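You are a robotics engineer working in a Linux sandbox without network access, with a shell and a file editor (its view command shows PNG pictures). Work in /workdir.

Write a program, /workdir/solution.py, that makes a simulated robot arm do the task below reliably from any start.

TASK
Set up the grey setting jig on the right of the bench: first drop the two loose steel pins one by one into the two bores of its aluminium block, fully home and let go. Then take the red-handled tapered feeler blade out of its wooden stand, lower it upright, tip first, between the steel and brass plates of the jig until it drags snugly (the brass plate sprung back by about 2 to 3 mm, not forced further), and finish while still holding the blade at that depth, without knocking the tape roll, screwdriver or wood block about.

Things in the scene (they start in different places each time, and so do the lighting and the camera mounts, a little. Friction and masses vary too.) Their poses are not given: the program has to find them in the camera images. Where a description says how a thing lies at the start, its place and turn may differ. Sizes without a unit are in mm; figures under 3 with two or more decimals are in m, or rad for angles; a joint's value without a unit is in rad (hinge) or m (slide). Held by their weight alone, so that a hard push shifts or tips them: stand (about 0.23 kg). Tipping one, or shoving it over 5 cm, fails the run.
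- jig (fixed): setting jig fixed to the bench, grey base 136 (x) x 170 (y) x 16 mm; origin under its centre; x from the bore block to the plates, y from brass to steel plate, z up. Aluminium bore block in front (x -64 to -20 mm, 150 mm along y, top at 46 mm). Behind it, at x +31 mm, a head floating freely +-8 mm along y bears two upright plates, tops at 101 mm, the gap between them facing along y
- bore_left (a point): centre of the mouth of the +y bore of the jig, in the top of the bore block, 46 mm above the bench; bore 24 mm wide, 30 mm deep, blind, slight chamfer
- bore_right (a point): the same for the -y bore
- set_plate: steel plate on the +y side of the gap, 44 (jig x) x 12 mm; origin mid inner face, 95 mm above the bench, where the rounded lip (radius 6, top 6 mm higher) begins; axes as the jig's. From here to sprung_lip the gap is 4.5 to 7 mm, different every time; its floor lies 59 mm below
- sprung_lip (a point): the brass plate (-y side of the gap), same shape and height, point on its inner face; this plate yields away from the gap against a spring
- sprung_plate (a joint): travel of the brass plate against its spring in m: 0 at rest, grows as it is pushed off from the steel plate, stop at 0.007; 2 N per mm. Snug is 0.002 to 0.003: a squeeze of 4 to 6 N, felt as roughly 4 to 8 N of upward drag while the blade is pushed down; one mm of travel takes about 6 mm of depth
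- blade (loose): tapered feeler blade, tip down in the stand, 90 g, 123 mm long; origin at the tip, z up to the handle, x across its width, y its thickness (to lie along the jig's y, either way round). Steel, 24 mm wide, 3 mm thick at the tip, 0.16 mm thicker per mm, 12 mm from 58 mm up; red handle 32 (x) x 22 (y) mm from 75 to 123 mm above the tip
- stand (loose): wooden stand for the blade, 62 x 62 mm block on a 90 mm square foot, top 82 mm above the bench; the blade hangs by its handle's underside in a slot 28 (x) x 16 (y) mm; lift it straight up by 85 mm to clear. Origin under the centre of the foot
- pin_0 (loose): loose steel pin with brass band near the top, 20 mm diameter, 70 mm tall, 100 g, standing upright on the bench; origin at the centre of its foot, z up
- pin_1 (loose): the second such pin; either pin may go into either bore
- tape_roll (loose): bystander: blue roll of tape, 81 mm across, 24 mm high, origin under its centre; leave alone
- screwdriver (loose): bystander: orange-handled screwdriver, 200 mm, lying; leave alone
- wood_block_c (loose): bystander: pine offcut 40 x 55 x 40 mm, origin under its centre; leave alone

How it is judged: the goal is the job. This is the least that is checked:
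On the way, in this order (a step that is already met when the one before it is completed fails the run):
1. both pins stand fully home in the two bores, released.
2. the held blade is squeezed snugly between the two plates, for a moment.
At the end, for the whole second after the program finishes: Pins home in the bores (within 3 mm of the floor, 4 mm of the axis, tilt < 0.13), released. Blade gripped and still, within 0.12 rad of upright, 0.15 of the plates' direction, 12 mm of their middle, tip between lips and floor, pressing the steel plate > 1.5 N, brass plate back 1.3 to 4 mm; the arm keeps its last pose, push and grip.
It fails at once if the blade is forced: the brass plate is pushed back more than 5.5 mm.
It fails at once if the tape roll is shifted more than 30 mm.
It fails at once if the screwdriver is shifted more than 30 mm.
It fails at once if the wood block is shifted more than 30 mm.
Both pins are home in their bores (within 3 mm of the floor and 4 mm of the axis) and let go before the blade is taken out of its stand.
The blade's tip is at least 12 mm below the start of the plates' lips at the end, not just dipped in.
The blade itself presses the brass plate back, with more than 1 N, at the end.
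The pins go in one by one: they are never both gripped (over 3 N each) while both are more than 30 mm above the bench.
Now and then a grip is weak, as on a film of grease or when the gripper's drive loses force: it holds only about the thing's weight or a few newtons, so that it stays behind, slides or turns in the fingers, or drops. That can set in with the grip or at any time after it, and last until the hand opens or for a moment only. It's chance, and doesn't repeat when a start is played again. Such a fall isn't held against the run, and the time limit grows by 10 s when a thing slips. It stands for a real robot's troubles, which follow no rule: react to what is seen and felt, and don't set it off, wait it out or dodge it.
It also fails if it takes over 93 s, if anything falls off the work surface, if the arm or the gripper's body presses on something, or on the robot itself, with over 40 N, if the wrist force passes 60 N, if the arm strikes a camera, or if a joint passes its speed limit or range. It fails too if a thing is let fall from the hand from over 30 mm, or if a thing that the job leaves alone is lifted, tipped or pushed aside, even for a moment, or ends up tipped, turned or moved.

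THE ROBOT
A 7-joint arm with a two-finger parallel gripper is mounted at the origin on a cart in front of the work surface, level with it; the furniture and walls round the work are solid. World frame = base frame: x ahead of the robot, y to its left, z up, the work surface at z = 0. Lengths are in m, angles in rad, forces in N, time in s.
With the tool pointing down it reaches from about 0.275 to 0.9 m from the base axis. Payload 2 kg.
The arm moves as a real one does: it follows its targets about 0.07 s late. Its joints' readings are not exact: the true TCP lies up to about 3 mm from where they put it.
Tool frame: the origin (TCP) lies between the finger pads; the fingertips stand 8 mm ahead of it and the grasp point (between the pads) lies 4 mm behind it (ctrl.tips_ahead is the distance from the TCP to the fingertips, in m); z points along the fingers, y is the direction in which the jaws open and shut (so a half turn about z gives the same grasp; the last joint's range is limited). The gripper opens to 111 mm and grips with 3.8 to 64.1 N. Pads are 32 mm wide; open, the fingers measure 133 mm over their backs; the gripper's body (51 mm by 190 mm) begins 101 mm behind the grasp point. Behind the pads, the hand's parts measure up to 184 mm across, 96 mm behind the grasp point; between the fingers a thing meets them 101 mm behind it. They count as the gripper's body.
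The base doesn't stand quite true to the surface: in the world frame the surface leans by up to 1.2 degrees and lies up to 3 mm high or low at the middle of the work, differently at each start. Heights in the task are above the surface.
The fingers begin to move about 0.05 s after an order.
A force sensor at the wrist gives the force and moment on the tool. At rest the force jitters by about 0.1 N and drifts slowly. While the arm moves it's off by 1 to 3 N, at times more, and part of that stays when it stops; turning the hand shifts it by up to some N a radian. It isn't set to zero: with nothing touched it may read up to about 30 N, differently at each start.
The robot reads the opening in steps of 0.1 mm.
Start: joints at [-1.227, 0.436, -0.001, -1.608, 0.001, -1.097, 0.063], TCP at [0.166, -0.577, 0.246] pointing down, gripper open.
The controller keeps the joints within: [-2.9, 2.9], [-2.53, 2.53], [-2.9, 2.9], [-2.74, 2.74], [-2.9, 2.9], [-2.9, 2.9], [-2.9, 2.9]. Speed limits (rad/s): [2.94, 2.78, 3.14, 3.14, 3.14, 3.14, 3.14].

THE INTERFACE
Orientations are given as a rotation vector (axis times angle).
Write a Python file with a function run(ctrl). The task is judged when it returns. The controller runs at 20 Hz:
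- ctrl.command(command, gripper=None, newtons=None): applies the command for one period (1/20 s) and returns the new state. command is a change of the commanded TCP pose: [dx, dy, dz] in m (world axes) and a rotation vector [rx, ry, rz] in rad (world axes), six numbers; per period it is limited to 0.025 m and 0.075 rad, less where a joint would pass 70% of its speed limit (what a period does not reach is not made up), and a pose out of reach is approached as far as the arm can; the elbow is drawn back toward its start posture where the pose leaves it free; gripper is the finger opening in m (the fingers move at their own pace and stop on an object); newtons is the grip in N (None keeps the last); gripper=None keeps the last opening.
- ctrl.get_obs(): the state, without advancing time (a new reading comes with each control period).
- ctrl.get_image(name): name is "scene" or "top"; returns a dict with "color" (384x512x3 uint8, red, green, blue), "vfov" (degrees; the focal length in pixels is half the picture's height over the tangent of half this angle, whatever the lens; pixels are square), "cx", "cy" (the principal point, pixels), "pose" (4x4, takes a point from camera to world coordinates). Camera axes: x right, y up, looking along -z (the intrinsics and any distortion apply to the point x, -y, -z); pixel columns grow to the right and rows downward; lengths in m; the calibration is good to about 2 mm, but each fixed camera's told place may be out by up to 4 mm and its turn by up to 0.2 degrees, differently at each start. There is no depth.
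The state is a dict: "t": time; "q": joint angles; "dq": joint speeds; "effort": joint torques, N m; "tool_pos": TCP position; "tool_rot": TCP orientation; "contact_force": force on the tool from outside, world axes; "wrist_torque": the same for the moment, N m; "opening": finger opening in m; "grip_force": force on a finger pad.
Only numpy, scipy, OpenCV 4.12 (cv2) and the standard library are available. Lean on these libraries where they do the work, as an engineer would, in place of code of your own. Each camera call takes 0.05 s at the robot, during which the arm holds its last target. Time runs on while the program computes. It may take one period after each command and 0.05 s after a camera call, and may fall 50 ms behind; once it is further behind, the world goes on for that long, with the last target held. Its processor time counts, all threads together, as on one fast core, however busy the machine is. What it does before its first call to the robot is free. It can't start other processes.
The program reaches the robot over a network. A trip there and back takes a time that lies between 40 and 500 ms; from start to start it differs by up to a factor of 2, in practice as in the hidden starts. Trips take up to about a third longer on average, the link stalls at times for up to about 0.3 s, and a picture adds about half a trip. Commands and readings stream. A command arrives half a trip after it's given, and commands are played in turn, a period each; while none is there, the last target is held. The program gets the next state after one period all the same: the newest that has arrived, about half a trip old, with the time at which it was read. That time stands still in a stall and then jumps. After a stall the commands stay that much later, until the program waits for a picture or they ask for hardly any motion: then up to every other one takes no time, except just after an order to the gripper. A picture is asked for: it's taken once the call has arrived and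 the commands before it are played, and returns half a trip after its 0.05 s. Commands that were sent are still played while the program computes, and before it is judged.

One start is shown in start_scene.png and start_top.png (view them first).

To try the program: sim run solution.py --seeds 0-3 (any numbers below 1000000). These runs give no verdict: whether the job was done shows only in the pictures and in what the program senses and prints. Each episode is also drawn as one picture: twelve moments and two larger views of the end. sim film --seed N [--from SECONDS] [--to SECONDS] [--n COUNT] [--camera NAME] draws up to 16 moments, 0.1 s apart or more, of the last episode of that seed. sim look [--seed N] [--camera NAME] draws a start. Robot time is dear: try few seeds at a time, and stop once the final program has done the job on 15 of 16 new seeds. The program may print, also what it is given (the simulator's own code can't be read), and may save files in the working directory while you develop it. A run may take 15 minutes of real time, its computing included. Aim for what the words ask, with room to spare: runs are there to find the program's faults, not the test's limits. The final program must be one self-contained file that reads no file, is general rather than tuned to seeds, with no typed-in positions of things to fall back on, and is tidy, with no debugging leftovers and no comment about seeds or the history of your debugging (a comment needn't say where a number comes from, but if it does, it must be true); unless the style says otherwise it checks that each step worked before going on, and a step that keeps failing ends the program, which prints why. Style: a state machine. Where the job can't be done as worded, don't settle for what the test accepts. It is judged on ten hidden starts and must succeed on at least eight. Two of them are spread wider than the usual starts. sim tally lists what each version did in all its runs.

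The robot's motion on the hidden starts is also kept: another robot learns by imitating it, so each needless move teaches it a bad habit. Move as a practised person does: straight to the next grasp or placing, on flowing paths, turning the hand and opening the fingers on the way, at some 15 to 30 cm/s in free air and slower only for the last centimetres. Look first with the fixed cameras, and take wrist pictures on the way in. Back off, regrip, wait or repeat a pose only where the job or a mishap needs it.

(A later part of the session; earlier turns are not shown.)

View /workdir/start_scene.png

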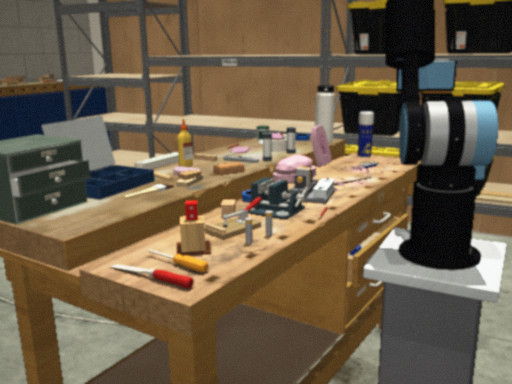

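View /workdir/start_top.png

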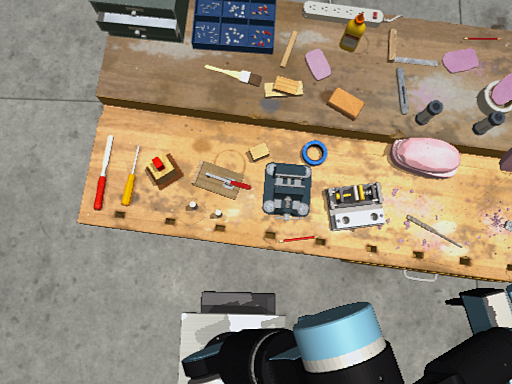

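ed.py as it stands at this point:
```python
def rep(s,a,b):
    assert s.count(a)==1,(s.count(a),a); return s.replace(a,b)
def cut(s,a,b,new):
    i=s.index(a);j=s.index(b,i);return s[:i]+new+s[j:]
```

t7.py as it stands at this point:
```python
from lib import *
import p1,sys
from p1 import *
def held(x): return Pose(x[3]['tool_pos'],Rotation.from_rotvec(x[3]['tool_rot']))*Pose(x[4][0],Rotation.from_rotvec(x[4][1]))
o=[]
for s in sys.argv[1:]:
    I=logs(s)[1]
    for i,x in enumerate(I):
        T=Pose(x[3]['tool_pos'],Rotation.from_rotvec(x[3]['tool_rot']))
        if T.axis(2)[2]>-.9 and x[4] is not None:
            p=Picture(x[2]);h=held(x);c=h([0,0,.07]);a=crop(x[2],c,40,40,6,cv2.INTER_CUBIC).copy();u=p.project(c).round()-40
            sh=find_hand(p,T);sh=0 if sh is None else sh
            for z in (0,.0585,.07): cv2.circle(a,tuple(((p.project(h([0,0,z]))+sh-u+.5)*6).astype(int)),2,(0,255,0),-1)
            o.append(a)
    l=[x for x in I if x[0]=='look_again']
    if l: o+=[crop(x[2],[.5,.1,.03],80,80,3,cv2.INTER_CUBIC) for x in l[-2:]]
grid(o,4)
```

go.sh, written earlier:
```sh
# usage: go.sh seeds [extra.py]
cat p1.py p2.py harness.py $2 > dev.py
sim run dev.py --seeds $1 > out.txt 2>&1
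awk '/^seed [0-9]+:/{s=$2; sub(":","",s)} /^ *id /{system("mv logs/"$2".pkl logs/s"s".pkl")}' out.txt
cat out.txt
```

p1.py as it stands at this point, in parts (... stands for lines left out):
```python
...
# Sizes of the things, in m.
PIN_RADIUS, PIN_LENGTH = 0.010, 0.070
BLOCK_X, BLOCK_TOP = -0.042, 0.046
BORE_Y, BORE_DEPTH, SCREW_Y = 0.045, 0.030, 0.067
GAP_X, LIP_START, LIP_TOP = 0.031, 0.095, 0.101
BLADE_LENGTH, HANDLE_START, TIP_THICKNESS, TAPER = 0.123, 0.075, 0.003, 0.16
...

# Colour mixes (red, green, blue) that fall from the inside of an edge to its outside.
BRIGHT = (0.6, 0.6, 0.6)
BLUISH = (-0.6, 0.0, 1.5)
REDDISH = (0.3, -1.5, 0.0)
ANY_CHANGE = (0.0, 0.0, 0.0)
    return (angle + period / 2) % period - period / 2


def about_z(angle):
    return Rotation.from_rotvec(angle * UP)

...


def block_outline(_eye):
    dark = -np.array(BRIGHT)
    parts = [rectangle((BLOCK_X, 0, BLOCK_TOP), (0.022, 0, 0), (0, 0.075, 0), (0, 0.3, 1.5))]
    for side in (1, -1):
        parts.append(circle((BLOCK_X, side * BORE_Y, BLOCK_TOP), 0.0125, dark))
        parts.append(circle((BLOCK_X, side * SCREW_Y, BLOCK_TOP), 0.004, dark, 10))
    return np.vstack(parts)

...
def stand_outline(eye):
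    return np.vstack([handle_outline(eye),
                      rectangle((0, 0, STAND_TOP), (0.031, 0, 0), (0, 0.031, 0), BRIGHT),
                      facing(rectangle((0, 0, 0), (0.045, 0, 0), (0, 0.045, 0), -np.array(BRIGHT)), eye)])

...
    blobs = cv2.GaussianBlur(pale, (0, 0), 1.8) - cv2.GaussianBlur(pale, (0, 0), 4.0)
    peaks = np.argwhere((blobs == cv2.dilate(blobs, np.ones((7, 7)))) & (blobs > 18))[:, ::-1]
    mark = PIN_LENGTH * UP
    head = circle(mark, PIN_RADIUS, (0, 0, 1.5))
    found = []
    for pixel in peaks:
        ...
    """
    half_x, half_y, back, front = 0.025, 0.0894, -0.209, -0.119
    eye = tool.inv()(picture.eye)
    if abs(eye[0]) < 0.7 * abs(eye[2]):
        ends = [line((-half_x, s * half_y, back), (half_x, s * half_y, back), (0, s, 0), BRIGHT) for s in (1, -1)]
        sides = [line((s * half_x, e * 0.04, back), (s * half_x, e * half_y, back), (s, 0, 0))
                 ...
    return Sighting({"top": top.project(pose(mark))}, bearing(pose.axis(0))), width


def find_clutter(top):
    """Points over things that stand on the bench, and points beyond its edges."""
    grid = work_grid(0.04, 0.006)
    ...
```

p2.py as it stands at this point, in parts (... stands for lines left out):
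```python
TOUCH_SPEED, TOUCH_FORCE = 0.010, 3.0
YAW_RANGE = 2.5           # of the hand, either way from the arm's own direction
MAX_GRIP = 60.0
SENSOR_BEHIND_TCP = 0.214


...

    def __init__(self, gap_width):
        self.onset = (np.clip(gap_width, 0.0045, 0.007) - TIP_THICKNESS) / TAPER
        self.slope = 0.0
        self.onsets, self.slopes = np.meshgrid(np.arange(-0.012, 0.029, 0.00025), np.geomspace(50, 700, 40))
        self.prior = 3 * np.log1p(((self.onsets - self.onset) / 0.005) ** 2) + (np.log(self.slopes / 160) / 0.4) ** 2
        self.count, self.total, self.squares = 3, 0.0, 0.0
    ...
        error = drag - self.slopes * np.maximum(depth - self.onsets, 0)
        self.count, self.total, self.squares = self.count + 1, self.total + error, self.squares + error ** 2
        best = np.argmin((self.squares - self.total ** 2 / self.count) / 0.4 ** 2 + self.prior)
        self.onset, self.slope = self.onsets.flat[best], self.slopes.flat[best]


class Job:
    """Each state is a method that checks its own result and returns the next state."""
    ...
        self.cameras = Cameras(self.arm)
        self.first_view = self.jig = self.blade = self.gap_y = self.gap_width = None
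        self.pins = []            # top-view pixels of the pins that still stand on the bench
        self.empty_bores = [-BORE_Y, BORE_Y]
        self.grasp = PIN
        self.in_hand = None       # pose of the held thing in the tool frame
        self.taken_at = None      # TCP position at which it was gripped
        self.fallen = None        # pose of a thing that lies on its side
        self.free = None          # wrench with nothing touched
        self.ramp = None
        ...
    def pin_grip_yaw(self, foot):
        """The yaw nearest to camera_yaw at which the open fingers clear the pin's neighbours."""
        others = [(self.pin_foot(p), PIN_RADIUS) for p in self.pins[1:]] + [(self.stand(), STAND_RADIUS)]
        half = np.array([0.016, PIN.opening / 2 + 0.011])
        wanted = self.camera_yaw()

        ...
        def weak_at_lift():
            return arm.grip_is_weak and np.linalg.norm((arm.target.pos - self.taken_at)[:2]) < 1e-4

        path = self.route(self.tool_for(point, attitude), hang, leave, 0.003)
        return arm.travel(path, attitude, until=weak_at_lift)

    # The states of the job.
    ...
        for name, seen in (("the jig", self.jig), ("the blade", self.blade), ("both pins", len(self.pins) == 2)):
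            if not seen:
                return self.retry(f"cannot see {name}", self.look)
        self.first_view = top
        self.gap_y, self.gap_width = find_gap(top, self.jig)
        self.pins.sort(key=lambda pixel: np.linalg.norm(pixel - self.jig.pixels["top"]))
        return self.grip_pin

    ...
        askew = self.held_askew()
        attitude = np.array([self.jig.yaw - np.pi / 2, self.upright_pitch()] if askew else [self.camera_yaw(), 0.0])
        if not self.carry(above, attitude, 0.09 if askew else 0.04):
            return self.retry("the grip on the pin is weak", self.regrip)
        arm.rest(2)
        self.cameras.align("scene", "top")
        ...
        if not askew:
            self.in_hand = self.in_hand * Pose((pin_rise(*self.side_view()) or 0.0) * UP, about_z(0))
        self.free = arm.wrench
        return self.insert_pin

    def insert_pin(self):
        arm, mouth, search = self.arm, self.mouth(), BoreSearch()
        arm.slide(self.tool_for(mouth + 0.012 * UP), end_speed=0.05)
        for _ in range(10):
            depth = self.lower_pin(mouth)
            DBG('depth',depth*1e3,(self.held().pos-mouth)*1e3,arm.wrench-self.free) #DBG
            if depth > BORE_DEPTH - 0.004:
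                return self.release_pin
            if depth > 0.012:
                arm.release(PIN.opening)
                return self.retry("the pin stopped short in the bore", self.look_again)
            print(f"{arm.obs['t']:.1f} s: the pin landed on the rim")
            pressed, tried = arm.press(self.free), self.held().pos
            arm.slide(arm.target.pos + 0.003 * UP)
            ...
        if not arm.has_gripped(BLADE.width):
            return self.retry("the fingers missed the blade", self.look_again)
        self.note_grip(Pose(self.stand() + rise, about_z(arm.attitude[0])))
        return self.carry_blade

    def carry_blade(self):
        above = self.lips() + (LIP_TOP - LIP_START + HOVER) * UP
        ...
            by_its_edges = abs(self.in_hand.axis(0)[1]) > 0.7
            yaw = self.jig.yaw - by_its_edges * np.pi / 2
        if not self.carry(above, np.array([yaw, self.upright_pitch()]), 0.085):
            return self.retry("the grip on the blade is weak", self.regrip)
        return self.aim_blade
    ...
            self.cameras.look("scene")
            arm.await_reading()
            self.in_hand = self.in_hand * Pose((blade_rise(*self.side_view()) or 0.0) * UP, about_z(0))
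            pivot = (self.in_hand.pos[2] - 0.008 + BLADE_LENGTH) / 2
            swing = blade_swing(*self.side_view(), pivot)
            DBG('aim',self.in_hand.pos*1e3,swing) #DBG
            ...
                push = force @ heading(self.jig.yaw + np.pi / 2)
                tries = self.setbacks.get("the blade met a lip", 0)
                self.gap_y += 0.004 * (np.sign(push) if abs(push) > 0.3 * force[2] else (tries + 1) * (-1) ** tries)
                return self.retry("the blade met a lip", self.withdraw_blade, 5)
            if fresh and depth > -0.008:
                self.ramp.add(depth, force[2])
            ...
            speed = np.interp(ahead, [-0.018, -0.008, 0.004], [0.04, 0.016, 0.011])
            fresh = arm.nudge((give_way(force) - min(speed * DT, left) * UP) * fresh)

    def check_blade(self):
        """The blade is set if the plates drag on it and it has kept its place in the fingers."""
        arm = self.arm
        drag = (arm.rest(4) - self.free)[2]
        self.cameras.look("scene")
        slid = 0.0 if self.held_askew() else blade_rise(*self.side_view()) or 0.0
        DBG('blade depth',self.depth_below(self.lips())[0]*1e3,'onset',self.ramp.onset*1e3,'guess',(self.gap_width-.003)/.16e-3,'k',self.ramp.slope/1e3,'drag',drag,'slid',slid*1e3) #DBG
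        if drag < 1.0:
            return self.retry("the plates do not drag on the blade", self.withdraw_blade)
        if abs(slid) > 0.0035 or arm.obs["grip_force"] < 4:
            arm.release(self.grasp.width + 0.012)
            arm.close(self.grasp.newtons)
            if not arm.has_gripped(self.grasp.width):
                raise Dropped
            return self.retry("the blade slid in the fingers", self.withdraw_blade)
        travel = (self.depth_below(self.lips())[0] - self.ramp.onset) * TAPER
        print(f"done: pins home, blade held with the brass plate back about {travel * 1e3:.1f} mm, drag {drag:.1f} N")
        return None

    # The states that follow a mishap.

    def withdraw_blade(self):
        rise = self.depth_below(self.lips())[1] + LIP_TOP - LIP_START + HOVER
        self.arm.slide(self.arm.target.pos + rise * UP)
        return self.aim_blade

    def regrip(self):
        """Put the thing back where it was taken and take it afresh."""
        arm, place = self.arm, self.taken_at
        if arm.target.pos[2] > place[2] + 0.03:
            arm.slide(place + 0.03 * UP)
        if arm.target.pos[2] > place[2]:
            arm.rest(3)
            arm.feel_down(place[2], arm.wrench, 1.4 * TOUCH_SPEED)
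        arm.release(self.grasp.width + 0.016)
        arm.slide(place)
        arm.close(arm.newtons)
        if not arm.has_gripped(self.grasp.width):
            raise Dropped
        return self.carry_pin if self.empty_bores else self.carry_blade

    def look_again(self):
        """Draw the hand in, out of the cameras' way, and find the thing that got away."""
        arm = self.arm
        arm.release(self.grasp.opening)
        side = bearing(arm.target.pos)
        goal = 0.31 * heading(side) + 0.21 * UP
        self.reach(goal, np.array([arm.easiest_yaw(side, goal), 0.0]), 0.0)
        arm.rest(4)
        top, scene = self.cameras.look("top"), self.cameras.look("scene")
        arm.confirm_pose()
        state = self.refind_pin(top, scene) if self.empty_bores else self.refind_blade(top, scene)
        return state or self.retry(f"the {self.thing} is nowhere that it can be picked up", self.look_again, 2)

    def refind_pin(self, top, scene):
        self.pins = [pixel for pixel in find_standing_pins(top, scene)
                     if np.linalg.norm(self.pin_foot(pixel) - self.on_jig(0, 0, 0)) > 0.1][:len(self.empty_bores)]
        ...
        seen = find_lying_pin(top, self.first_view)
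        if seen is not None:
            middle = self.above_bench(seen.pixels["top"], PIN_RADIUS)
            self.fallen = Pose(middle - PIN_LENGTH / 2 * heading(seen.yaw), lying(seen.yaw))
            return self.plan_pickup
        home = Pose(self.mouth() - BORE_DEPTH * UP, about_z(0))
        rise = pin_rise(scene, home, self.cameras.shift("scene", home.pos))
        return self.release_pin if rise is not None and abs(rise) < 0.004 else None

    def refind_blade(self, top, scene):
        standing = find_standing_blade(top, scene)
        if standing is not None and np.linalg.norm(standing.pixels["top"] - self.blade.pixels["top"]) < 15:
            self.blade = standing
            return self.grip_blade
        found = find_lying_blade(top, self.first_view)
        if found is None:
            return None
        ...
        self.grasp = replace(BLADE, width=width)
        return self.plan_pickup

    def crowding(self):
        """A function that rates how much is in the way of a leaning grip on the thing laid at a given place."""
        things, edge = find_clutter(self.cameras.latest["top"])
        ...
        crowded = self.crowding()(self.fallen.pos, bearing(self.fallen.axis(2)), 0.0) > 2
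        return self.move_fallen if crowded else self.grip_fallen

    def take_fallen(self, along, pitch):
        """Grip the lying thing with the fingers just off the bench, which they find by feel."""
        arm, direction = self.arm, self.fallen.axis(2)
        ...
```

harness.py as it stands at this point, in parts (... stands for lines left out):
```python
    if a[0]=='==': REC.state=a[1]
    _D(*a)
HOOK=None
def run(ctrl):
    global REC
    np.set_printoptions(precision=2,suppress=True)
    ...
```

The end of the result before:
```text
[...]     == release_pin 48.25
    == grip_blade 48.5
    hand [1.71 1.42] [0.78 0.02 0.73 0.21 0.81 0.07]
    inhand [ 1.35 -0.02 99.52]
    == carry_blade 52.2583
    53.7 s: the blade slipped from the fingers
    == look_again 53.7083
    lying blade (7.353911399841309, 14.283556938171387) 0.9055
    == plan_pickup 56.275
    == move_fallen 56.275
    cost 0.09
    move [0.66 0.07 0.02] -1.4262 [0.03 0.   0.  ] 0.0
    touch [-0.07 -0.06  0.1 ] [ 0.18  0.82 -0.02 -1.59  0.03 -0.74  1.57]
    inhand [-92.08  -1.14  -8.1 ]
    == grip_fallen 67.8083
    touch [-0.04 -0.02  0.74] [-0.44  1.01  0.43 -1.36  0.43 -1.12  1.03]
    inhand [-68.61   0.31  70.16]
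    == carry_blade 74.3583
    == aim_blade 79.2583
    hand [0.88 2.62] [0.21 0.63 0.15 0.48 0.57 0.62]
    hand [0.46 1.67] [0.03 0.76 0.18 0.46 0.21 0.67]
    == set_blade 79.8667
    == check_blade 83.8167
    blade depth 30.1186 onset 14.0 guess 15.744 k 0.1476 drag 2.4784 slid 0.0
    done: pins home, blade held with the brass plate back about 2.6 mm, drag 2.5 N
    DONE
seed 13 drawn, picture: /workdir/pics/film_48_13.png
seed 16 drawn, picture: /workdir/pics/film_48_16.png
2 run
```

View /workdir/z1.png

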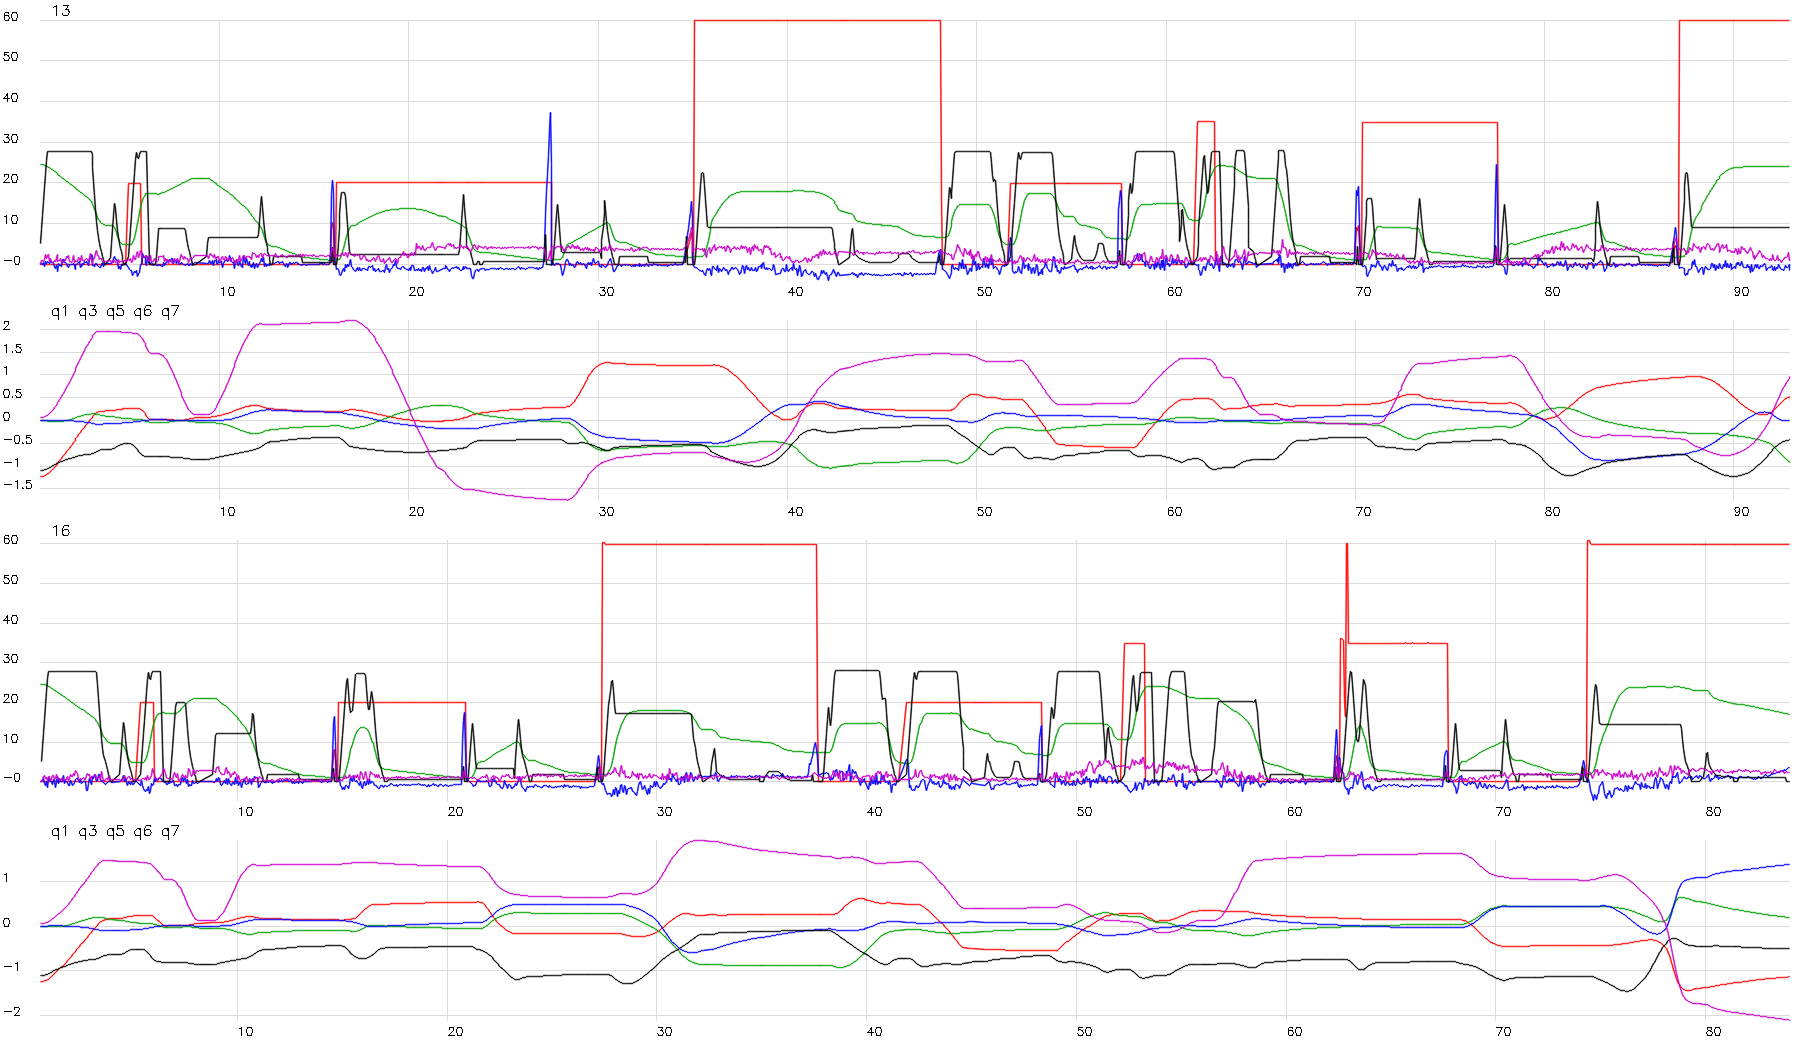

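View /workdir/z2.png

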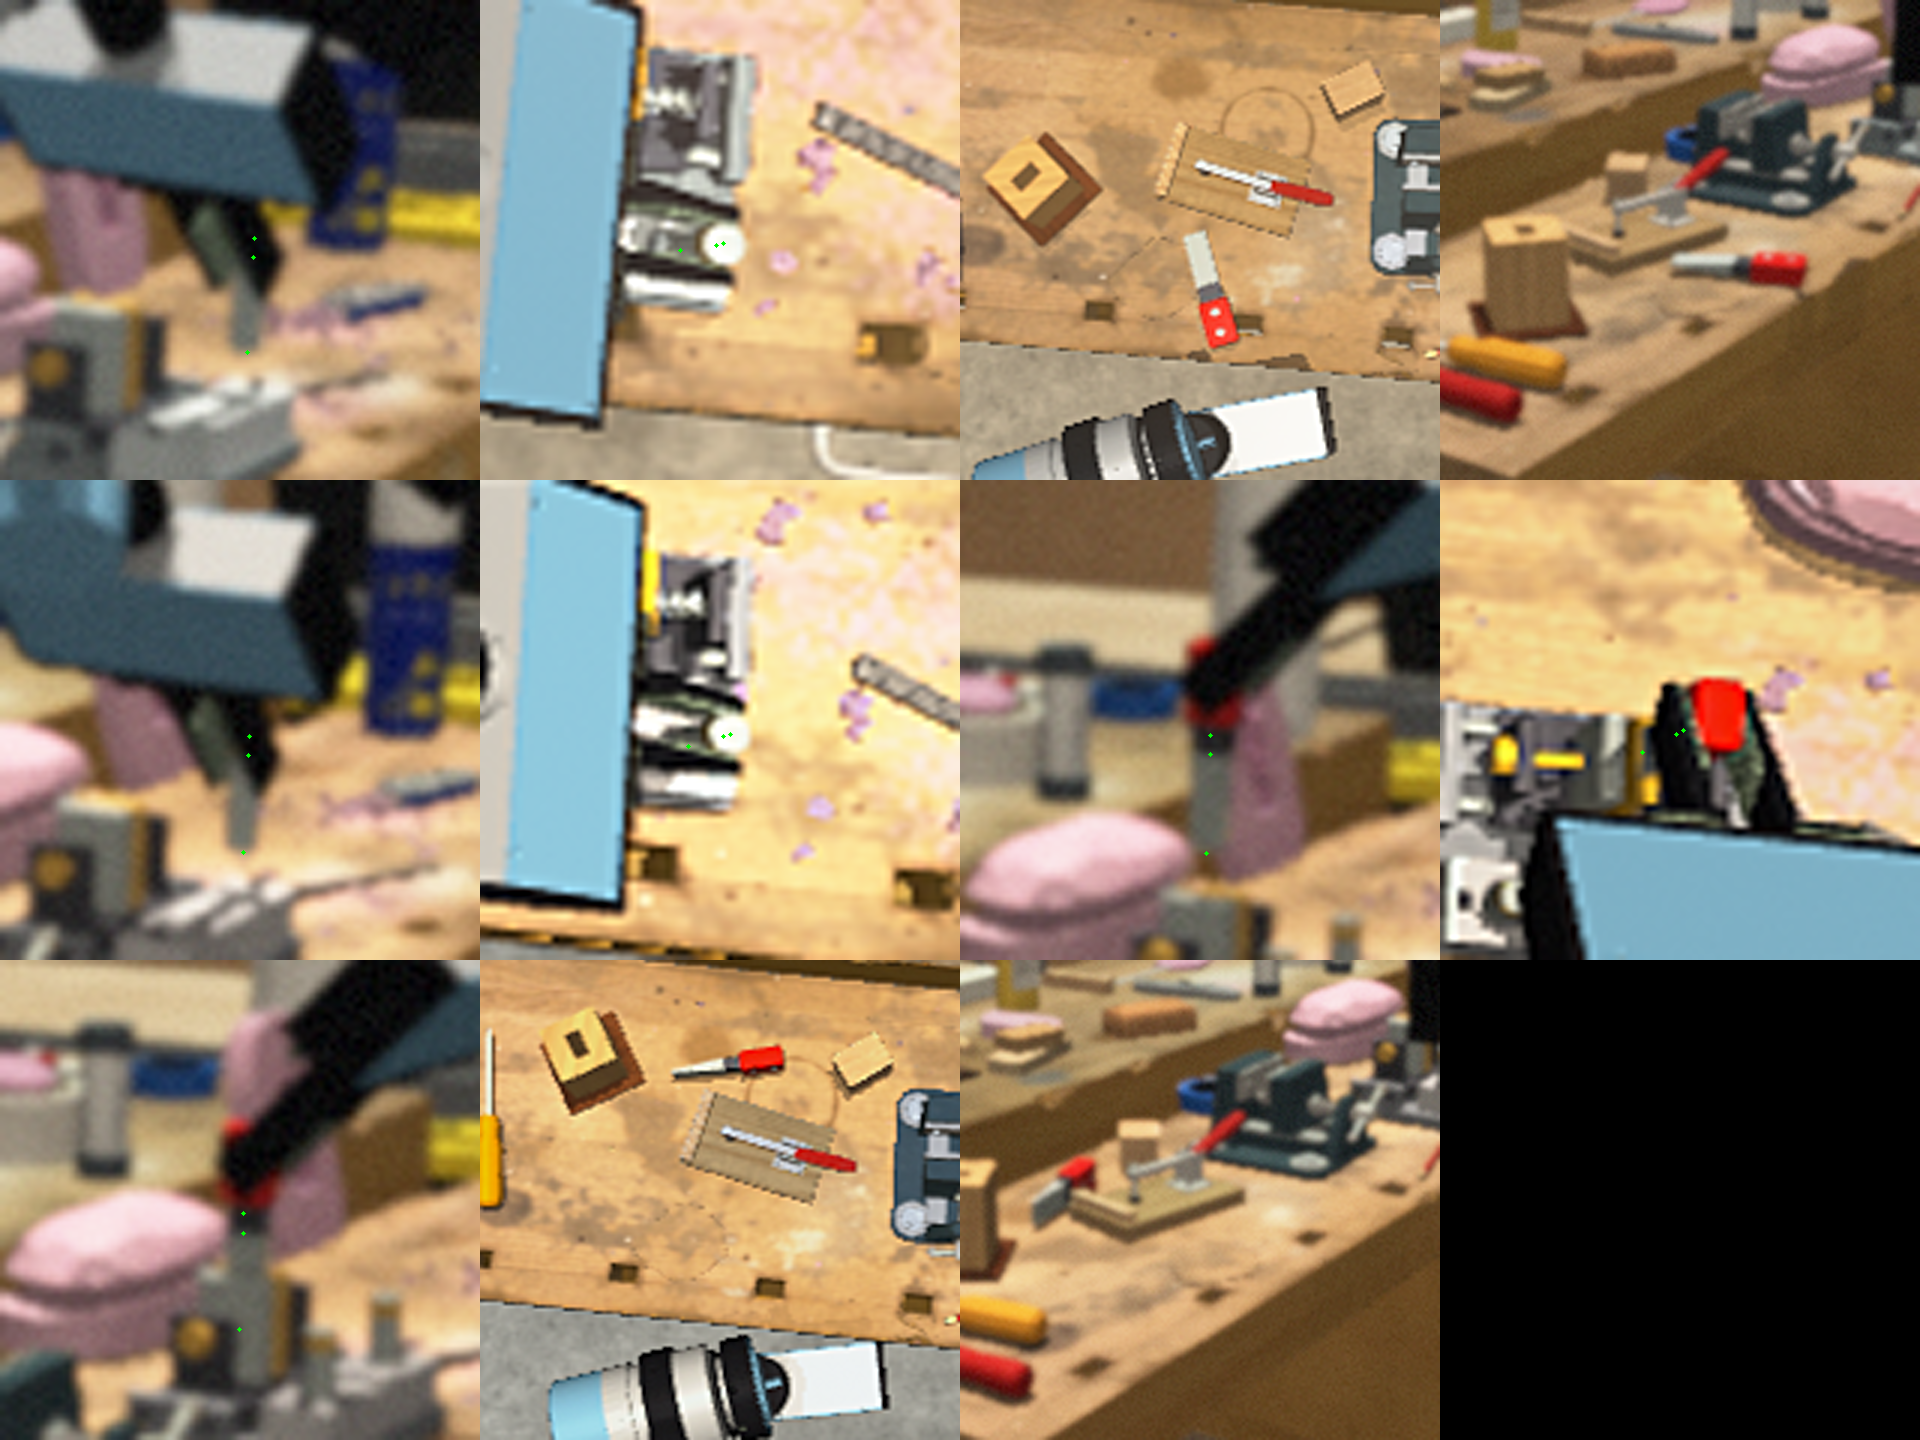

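```bash
cd /workdir; python3 - <<'E'
from ed import *
s=open('p1.py').read()
s=rep(s,"head = circle(mark, PIN_RADIUS, (0, 0, 1.5))","head = circle(mark, PIN_RADIUS, BLUISH)")
s=rep(s,'''    if abs(eye[0]) < 0.7 * abs(eye[2]):''','''    if abs(unit(eye)[1]) > 0.93:
        return None
    if abs(eye[0]) < 0.7 * abs(eye[2]):''')
s=cut(s,"def find_clutter","def DBG(",'''def bore_is_covered(top, mouth, shift):
    """True if the far side of the bore's rim is hidden, as it is by a pin standing in it."""
    rim = facing(circle(np.zeros(3), BORE_RADIUS, DARK), mouth - top.eye)[3:-3]
    centre = top.at_height(top.project(mouth) + shift, mouth[2])
    DBG('cover',match_outline(top, rim, Pose(centre, about_z(0)), 0.4).seen.mean()) #DBG
    return match_outline(top, rim, Pose(centre, about_z(0)), 0.4).seen.mean() < 0.4


def find_clutter(top):
    """Points over things that stand on the bench, and points beyond its edges."""
    grid = work_grid(0.04, 0.006)
    grey = sample(top.greyness(), top.project(grid))
    red, _, blue = cv2.split(sample(top.rgb, top.project(grid)))
    labels, _ = ndimage.label(ndimage.binary_opening(grey > 0.4))
    outside = ndimage.binary_dilation((labels > 0) & np.isin(labels, labels[1]))
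    vivid = (red > 150) & (blue < 0.25 * red)
    return grid[((grey > 0.9) | vivid) & ~outside], grid[outside]
''')
s=rep(s,'''    rim = facing(circle(np.zeros(3), BORE_RADIUS, DARK), mouth - top.eye)[3:-3]
''','''    rim = circle(np.zeros(3), BORE_RADIUS, DARK)
    rim = rim[rim[:, 6:9] @ heading(bearing(mouth - top.eye)) > 0.8]
''')
s=rep(s,"    dark = -np.array(BRIGHT)\n","");s=s.replace("0.0125, dark","BORE_RADIUS, DARK").replace("0.004, dark","0.004, DARK").replace("-np.array(BRIGHT)","DARK")
s=rep(s,"BLUISH = (","DARK = (-0.6, -0.6, -0.6)\nBLUISH = (")
s=rep(s,"BORE_Y, BORE_DEPTH, SCREW_Y = 0.045,","BORE_Y, BORE_RADIUS, BORE_DEPTH, SCREW_Y = 0.045, 0.0125,")
open('p1.py','w').write(s)

s=open('p2.py').read()
s=rep(s,"        self.first_view = top\n","        self.first_view = top\n        self.open_place = np.mean([self.pin_foot(pixel) for pixel in self.pins], axis=0)\n")
s=rep(s,"        self.empty_bores = [","        self.open_place = None    # where the pins stood: a free part of the bench\n        self.empty_bores = [")
s=rep(s,'''        path = self.route(self.tool_for(point, attitude), hang, leave, 0.003)
        return arm.travel(path, attitude, until=weak_at_lift)''','''        goal = self.tool_for(point, attitude)
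        if np.linalg.norm((goal - arm.target.pos)[:2]) < 0.03:
            leave = 0.8 * (goal - arm.target.pos)[2]
        return arm.travel(self.route(goal, hang, leave, 0.003), attitude, until=weak_at_lift)''')
s=s.replace('is weak", self.regrip)','is weak", self.put_back)')
s=cut(s,"            depth = self.lower_pin(mouth)","            print(f\"{arm.obs['t']:.1f} s: the pin landed",'''            depth = self.lower_pin(mouth)
            DBG('depth',depth*1e3,(self.held().pos-mouth)*1e3,arm.wrench-self.free) #DBG
            if abs(depth - BORE_DEPTH) < 0.004:
                return self.release_pin
            if depth > 0.012:
                return self.check_pin
''')
s=cut(s,"    def check_blade","    def look_again",'''    def check_blade(self):
        """The blade is set if it has kept its place in the fingers and the plates drag on it."""
        arm = self.arm
        drag = (arm.rest(4) - self.free)[2] - self.ramp.zero
        self.cameras.look("scene")
        slid = blade_rise(*self.side_view()) or 0.0
        DBG('blade depth',self.depth_below(self.lips())[0]*1e3,'onset',self.ramp.onset*1e3,'guess',(self.gap_width-.003)/.16e-3,'k',self.ramp.slope/1e3,'drag',drag,'slid',slid*1e3,'grip',arm.obs['grip_force']) #DBG
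        if abs(slid) > 0.003 or arm.obs["grip_force"] < 4:
            self.taken_at = arm.target.pos + slid * UP
            return self.retry("the blade slid in the fingers", self.regrip)
        if drag < 1.0:
            return self.retry("the plates do not drag on the blade", self.carry_blade)
        travel = (self.depth_below(self.lips())[0] - self.ramp.onset) * TAPER
        print(f"done: pins home, blade held with the brass plate back about {travel * 1e3:.1f} mm, drag {drag:.1f} N")
        return None

    # The states that follow a mishap.

    def pin_is_home(self):
        home = Pose(self.mouth() - BORE_DEPTH * UP, about_z(0))
        rise = pin_rise(self.cameras.latest["scene"], home, self.cameras.shift("scene", home.pos))
        return rise is not None and abs(rise) < 0.004

    def check_pin(self):
        """The bore's floor was not felt where it should be: see where the pin is."""
        scene, mouth = self.cameras.look("scene"), self.mouth()
        if self.pin_is_home():
            return self.release_pin
        rise = pin_rise(scene, Pose(mouth, about_z(0)), self.cameras.shift("scene", mouth)) or 0.0
        self.taken_at = self.arm.target.pos + (self.depth_below(mouth)[1] + rise) * UP
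        return self.retry("the pin is not home", self.regrip)

    def put_back(self):
        """Lower the thing to where it was taken, before it can fall."""
        arm = self.arm
        if arm.target.pos[2] > self.taken_at[2] + 0.03:
            arm.slide(self.taken_at + 0.03 * UP)
        if arm.target.pos[2] > self.taken_at[2]:
            arm.rest(3)
            arm.feel_down(self.taken_at[2], arm.wrench, 1.2 * TOUCH_SPEED)
        return self.regrip

    def regrip(self):
        arm = self.arm
        arm.release(self.grasp.width + 0.014)
        arm.slide(self.taken_at)
        arm.close(arm.newtons)
        if not arm.has_gripped(self.grasp.width):
            raise Dropped
        return self.carry_on()

    def carry_on(self):
        return self.carry_pin if self.empty_bores else self.carry_blade

''')
s=rep(s,'"the blade met a lip", self.withdraw_blade','"the blade met a lip", self.carry_blade')
s=rep(s,"        self.slope = 0.0\n","        self.slope = self.zero = 0.0\n")
s=rep(s,"self.slopes.flat[best]\n","self.slopes.flat[best]\n        self.zero = self.total.flat[best] / self.count\n")
s=cut(s,'''        home = Pose(self.mouth() - BORE_DEPTH * UP, about_z(0))
        rise = pin_rise(scene, home''',"    def refind_blade",'''        mouth = self.mouth()
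        if not bore_is_covered(top, mouth, self.cameras.shift("top", mouth)):
            return None
        if self.pin_is_home():
            return self.release_pin
        self.stray = Pose(mouth, about_z(self.camera_yaw()))
        rise = pin_rise(scene, self.stray, self.cameras.shift("scene", mouth))
        return self.grip_on_jig if rise is not None and abs(rise) < 0.005 else None

''')
s=rep(s,'''        found = find_lying_blade(top''','''        self.stray = Pose(self.lips() - 0.015 * UP, about_z(self.jig.yaw))
        rise = blade_rise(scene, self.stray, self.cameras.shift("scene", self.stray.pos))
        if rise is not None:
            self.stray.pos += rise * UP
            self.grasp = BLADE
            return self.grip_on_jig
        found = find_lying_blade(top''')
s=s.replace("self.fallen = None        # pose of a thing that lies on its side","self.stray = None         # pose of a thing that got away").replace("self.fallen","self.stray")
s=rep(s,"    def crowding(self):",'''    def grip_on_jig(self):
        """Take up a thing that was left standing on the bore's rim or between the plates."""
        arm, goal = self.arm, self.stray(self.grasp.upright * UP)
        self.reach(goal, np.array([bearing(self.stray.axis(0)), 0.0]), 0.04)
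        arm.close(self.grasp.newtons)
        if not arm.has_gripped(self.grasp.width):
            return self.retry(f"the fingers missed the {self.thing}", self.look_again)
        self.note_grip(self.stray)
        return self.carry_on()

    def crowding(self):''')
s=cut(s,"    def take_fallen","def run(ctrl)",'''    def take_fallen(self, along, attitude):
        """Grip the lying thing with the fingers just off the bench, which they find by feel."""
        arm, place, pitch = self.arm, self.stray(along * UP), attitude[1]
        place[2] = self.bench_height(place) + arm.ctrl.tips_ahead * np.cos(pitch) + PAD_HALF_WIDTH * np.sin(pitch)
        self.reach(place + 0.03 * UP, attitude, 0.02 if pitch else 0.05, self.grasp.width + 0.014)
        arm.rest(3)
        arm.confirm_pose()
        free = arm.wrench
        if not arm.feel_down(place[2] + 0.004, free, 1.8 * TOUCH_SPEED):
            arm.feel_down(place[2] - 0.008, free, 0.5 * TOUCH_SPEED)
        self.stray.pos[2] += arm.tool.pos[2] - place[2]
        DBG('touch',(arm.tool.pos-place)*1e3,arm.obs['q']) #DBG
        arm.close(MAX_GRIP if pitch else self.grasp.newtons)
        if not arm.has_gripped(self.grasp.width):
            return False
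        self.note_grip(self.stray)
        return True

    def grip_fallen(self):
        yaw = near_bearing(bearing(self.stray.axis(2)), self.stray.pos)
        if not self.take_fallen(self.grasp.leaning, np.array([yaw, LEAN])):
            return self.retry(f"the fingers missed the {self.thing}", self.look_again)
        return self.carry_on()

    def move_fallen(self):
        """Lay the fallen thing down at a place and turn at which the leaning hand has room."""
        arm, rate, along = self.arm, self.crowding(), self.grasp.balance
        middle, direction = self.stray(along * UP), bearing(self.stray.axis(2))
        options = [(self.open_place + [x, y, 0], turn) for x in np.linspace(-0.04, 0.06, 6)
                   for y in np.linspace(-0.09, 0.09, 7) for turn in np.radians(np.arange(-180, 180, 20))]

        def cost(place, turn):
            crowded = rate(place - along * heading(direction + turn), direction + turn, 0.025)
            return (crowded + 3 * np.linalg.norm(place - middle)
                    + 0.2 * abs(turn) + 0.3 * abs(wrap(direction + turn + np.pi / 2)))

        place, turn = min(options, key=lambda option: cost(*option))
        DBG('move',middle,direction,place,turn,cost(place,turn)) #DBG
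        if cost(place, turn) > 40:
            raise GiveUp(f"there is no room to stand the fallen {self.thing} up")

        def turning(yaw):
            yaws = [arm.attitude[0], yaw, near_bearing(yaw + turn, place), near_bearing(direction + turn, place)]
            beyond = max(abs(yaws[1] - bearing(middle)), abs(yaws[2] - bearing(place))) - YAW_RANGE
            return np.abs(np.diff(yaws)).sum() + 100 * max(beyond, 0)

        yaw = min((near_bearing(direction + flip, middle) for flip in (0, np.pi)), key=turning)
        if not self.take_fallen(along, np.array([yaw, 0.0])):
            return self.retry(f"the fingers missed the {self.thing}", self.look_again)
        place[2] = self.bench_height(place) + middle[2] - self.bench_height(middle)
        attitude = np.array([near_bearing(yaw + turn, place), 0.0])
        goal = self.tool_for(place - along * heading(direction + turn) + 0.004 * UP, attitude)
        arm.travel(self.route(goal + 0.012 * UP, 0.01, 0.08, 0.06), attitude)
        arm.rest(3)
        arm.feel_down(goal[2], arm.wrench, TOUCH_SPEED)
        self.stray = self.held()
        self.stray.pos[2] = place[2]
        arm.release(self.grasp.width + 0.014)
        return self.grip_fallen


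''')
s=rep(s,"SENSOR_BEHIND_TCP = 0.214","PAD_HALF_WIDTH, FINGER_THICKNESS, SENSOR_BEHIND_TCP = 0.016, 0.011, 0.214")
s=rep(s,"[0.016, PIN.opening / 2 + 0.011]","[PAD_HALF_WIDTH, PIN.opening / 2 + FINGER_THICKNESS]")
s=rep(s,"self.in_hand.pos[2] - 0.008 +","self.in_hand.pos[2] - arm.ctrl.tips_ahead +")
open('p2.py','w').write(s)
s=open('p1.py').read()
s=rep(s,"def about_z(",'''def near_bearing(angle, place):
    """The same direction as angle, within a half turn of the bearing of place."""
    return bearing(place) + wrap(angle - bearing(place))


def about_z(''')
open('p1.py','w').write(s)
s=open('harness.py').read()
open('harness.py','w').write(s.replace("s.c=c;","s.c=c; s.tips_ahead=c.tips_ahead;"))
E
cat > drop2.py <<'E'

class HOOK:
    PLAN={('insert_pin',2):26,('insert_pin',1):6,('carry_blade',0):19}
    def __init__(s): s.n={}
    def __call__(s,rec,g,n):
        e=(rec.state,len(rec.job.empty_bores)); s.n[e]=s.n.get(e,0)+1; k=s.PLAN.get(e,-9)
        if s.n[e]==k: return .024,n
        if s.n[e]==k+4: return 0.,n
        return g,n
E
sed "s/PLAN=.*/PLAN={('carry_pin',2):6,('insert_pin',1):1,('set_blade',0):9}/" drop2.py > drop3.py
sh go.sh 13 drop2.py | sh f.sh; sh go.sh 17 drop3.py | sh f.sh; python3 t7.py 13 17 >/dev/null
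```

View /workdir/z1.png

```text
seed 13: ran (31.47 s, 0.29 s of it while the program computed)
  peaks (forces smoothed over 0.04 s; joint_speed as a share of its limit): {'wrist_N': 47.39, 'joint_speed': 0.3}
    == look 0.0
    == grip_pin 0.2083
    inhand [-0.14 -0.11 46.83]
    == carry_pin 5.2
    slide 0.5 0.1985
    == insert_pin 8.5917
    depth 9.7701 [  1.66  -3.15 -10.11] [ 2.14 -3.19 33.27 -0.52  0.2   0.01]
    10.2 s: the pin landed on the rim
    rim [-1.29  0.03  5.11] [-14.34  -0.24]
    depth 7.6313 [ 3.79 -1.83 -8.56] [-5.18  0.65 44.89  0.2   1.28 -0.02]
    12.4 s: the pin landed on the rim
    rim [-0.05  0.28  1.56] [ 1.49 21.28]
    depth 5.749 [ 2.06 -4.07 -6.13] [-0.57  4.41 38.91  1.19  0.16 -0.02]
    14.6 s: the pin landed on the rim
    rim [-0.49  0.06  4.61] [-1.3   8.67]
    depth 3.0066 [-0.65 -3.69 -3.  ] [ 1.86  2.16 20.09  0.57 -0.64  0.  ]
    16.3 s: the pin landed on the rim
    rim [-1.78  0.19  6.3 ] [-0.75  0.98]
    depth 0.0798 [-2.46 -1.57 -0.21] [ 0.3   0.8  18.32  0.17 -0.09  0.01]
    17.9 s: the pin landed on the rim
    rim [-0.39  0.66  3.29] [-9.13  8.1 ]
    depth 0.1092 [-1.77  0.93 -0.26] [-3.43 -1.91 20.32 -0.54  0.92 -0.01]
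    20.3 s: the pin landed on the rim
    rim [ 0.76 -0.26  4.37] [-7.97  3.67]
    depth 0.0551 [ 2.71 -1.67 -0.09] [-8.98  4.34 16.52  1.06  2.38 -0.  ]
    22.3 s: the pin landed on the rim
    rim [-2.16 -0.02  3.1 ] [ 7.7  17.83]
    depth -0.1905 [ 0.17 -5.12  0.09] [-0.46  5.27 15.69  1.4   0.02 -0.  ]
    24.2 s: the pin landed on the rim
    rim [-1.06  0.66  5.72] [ 5.72 15.58]
    depth -0.0297 [-0.51 -5.48 -0.11] [ 1.2   3.43 16.79  0.86 -0.28 -0.01]
    25.9 s: the pin landed on the rim
    rim [-0.68  1.1   5.41] [ 6.58 -2.54]
    depth -0.0156 [-1.68 -4.74 -0.17] [ 1.95  3.13 16.86  0.79 -0.53 -0.  ]
    28.3 s: the pin landed on the rim
    rim [-0.85  0.75  3.74] [-7.53 -1.34]
    GIVEUP the pin does not find the bore
1 run
seed 17: ran (28.37 s, 0.82 s of it while the program computed)
  peaks (forces smoothed over 0.04 s; joint_speed as a share of its limit): {'wrist_N': 16.86, 'joint_speed': 0.36}
    == look 0.0
    == grip_pin 0.2083
    inhand [ 0.11 -0.03 46.54]
    == carry_pin 4.7417
    5.5 s: the pin slipped from the fingers
    == look_again 5.4917
    == grip_pin 7.55
    inhand [-0.32  0.36 46.54]
    == carry_pin 9.7167
    slide -2.5 0.1735
    == insert_pin 12.4417
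    depth 33.2353 [ -0.08  -0.38 -33.26] [-0.48  0.44 11.59  0.14 -0.02 -0.01]
    == release_pin 15.5417
    == grip_pin 15.8917
    inhand [-1.3   0.77 46.44]
    == carry_pin 19.425
    slide -2.5 0.1706
    == insert_pin 22.5083
    23.0 s: the pin slipped from the fingers
    == look_again 23.0083
    lying pin (0.4783148467540741, np.float64(1.2217304763960306), 24, 184)
    cover 0.5175
    25.5 s: the pin is nowhere that it can be picked up
    == look_again 25.525
    lying pin (0.4769948124885559, np.float64(1.2217304763960306), 24, 184)
    cover 0.5139
    26.2 s: the pin is nowhere that it can be picked up
    == look_again 26.2083
    lying pin (0.47410041093826294, np.float64(1.2217304763960306), 24, 184)
    cover 0.5155
    GIVEUP the pin is nowhere that it can be picked up, 3 times
1 run
```

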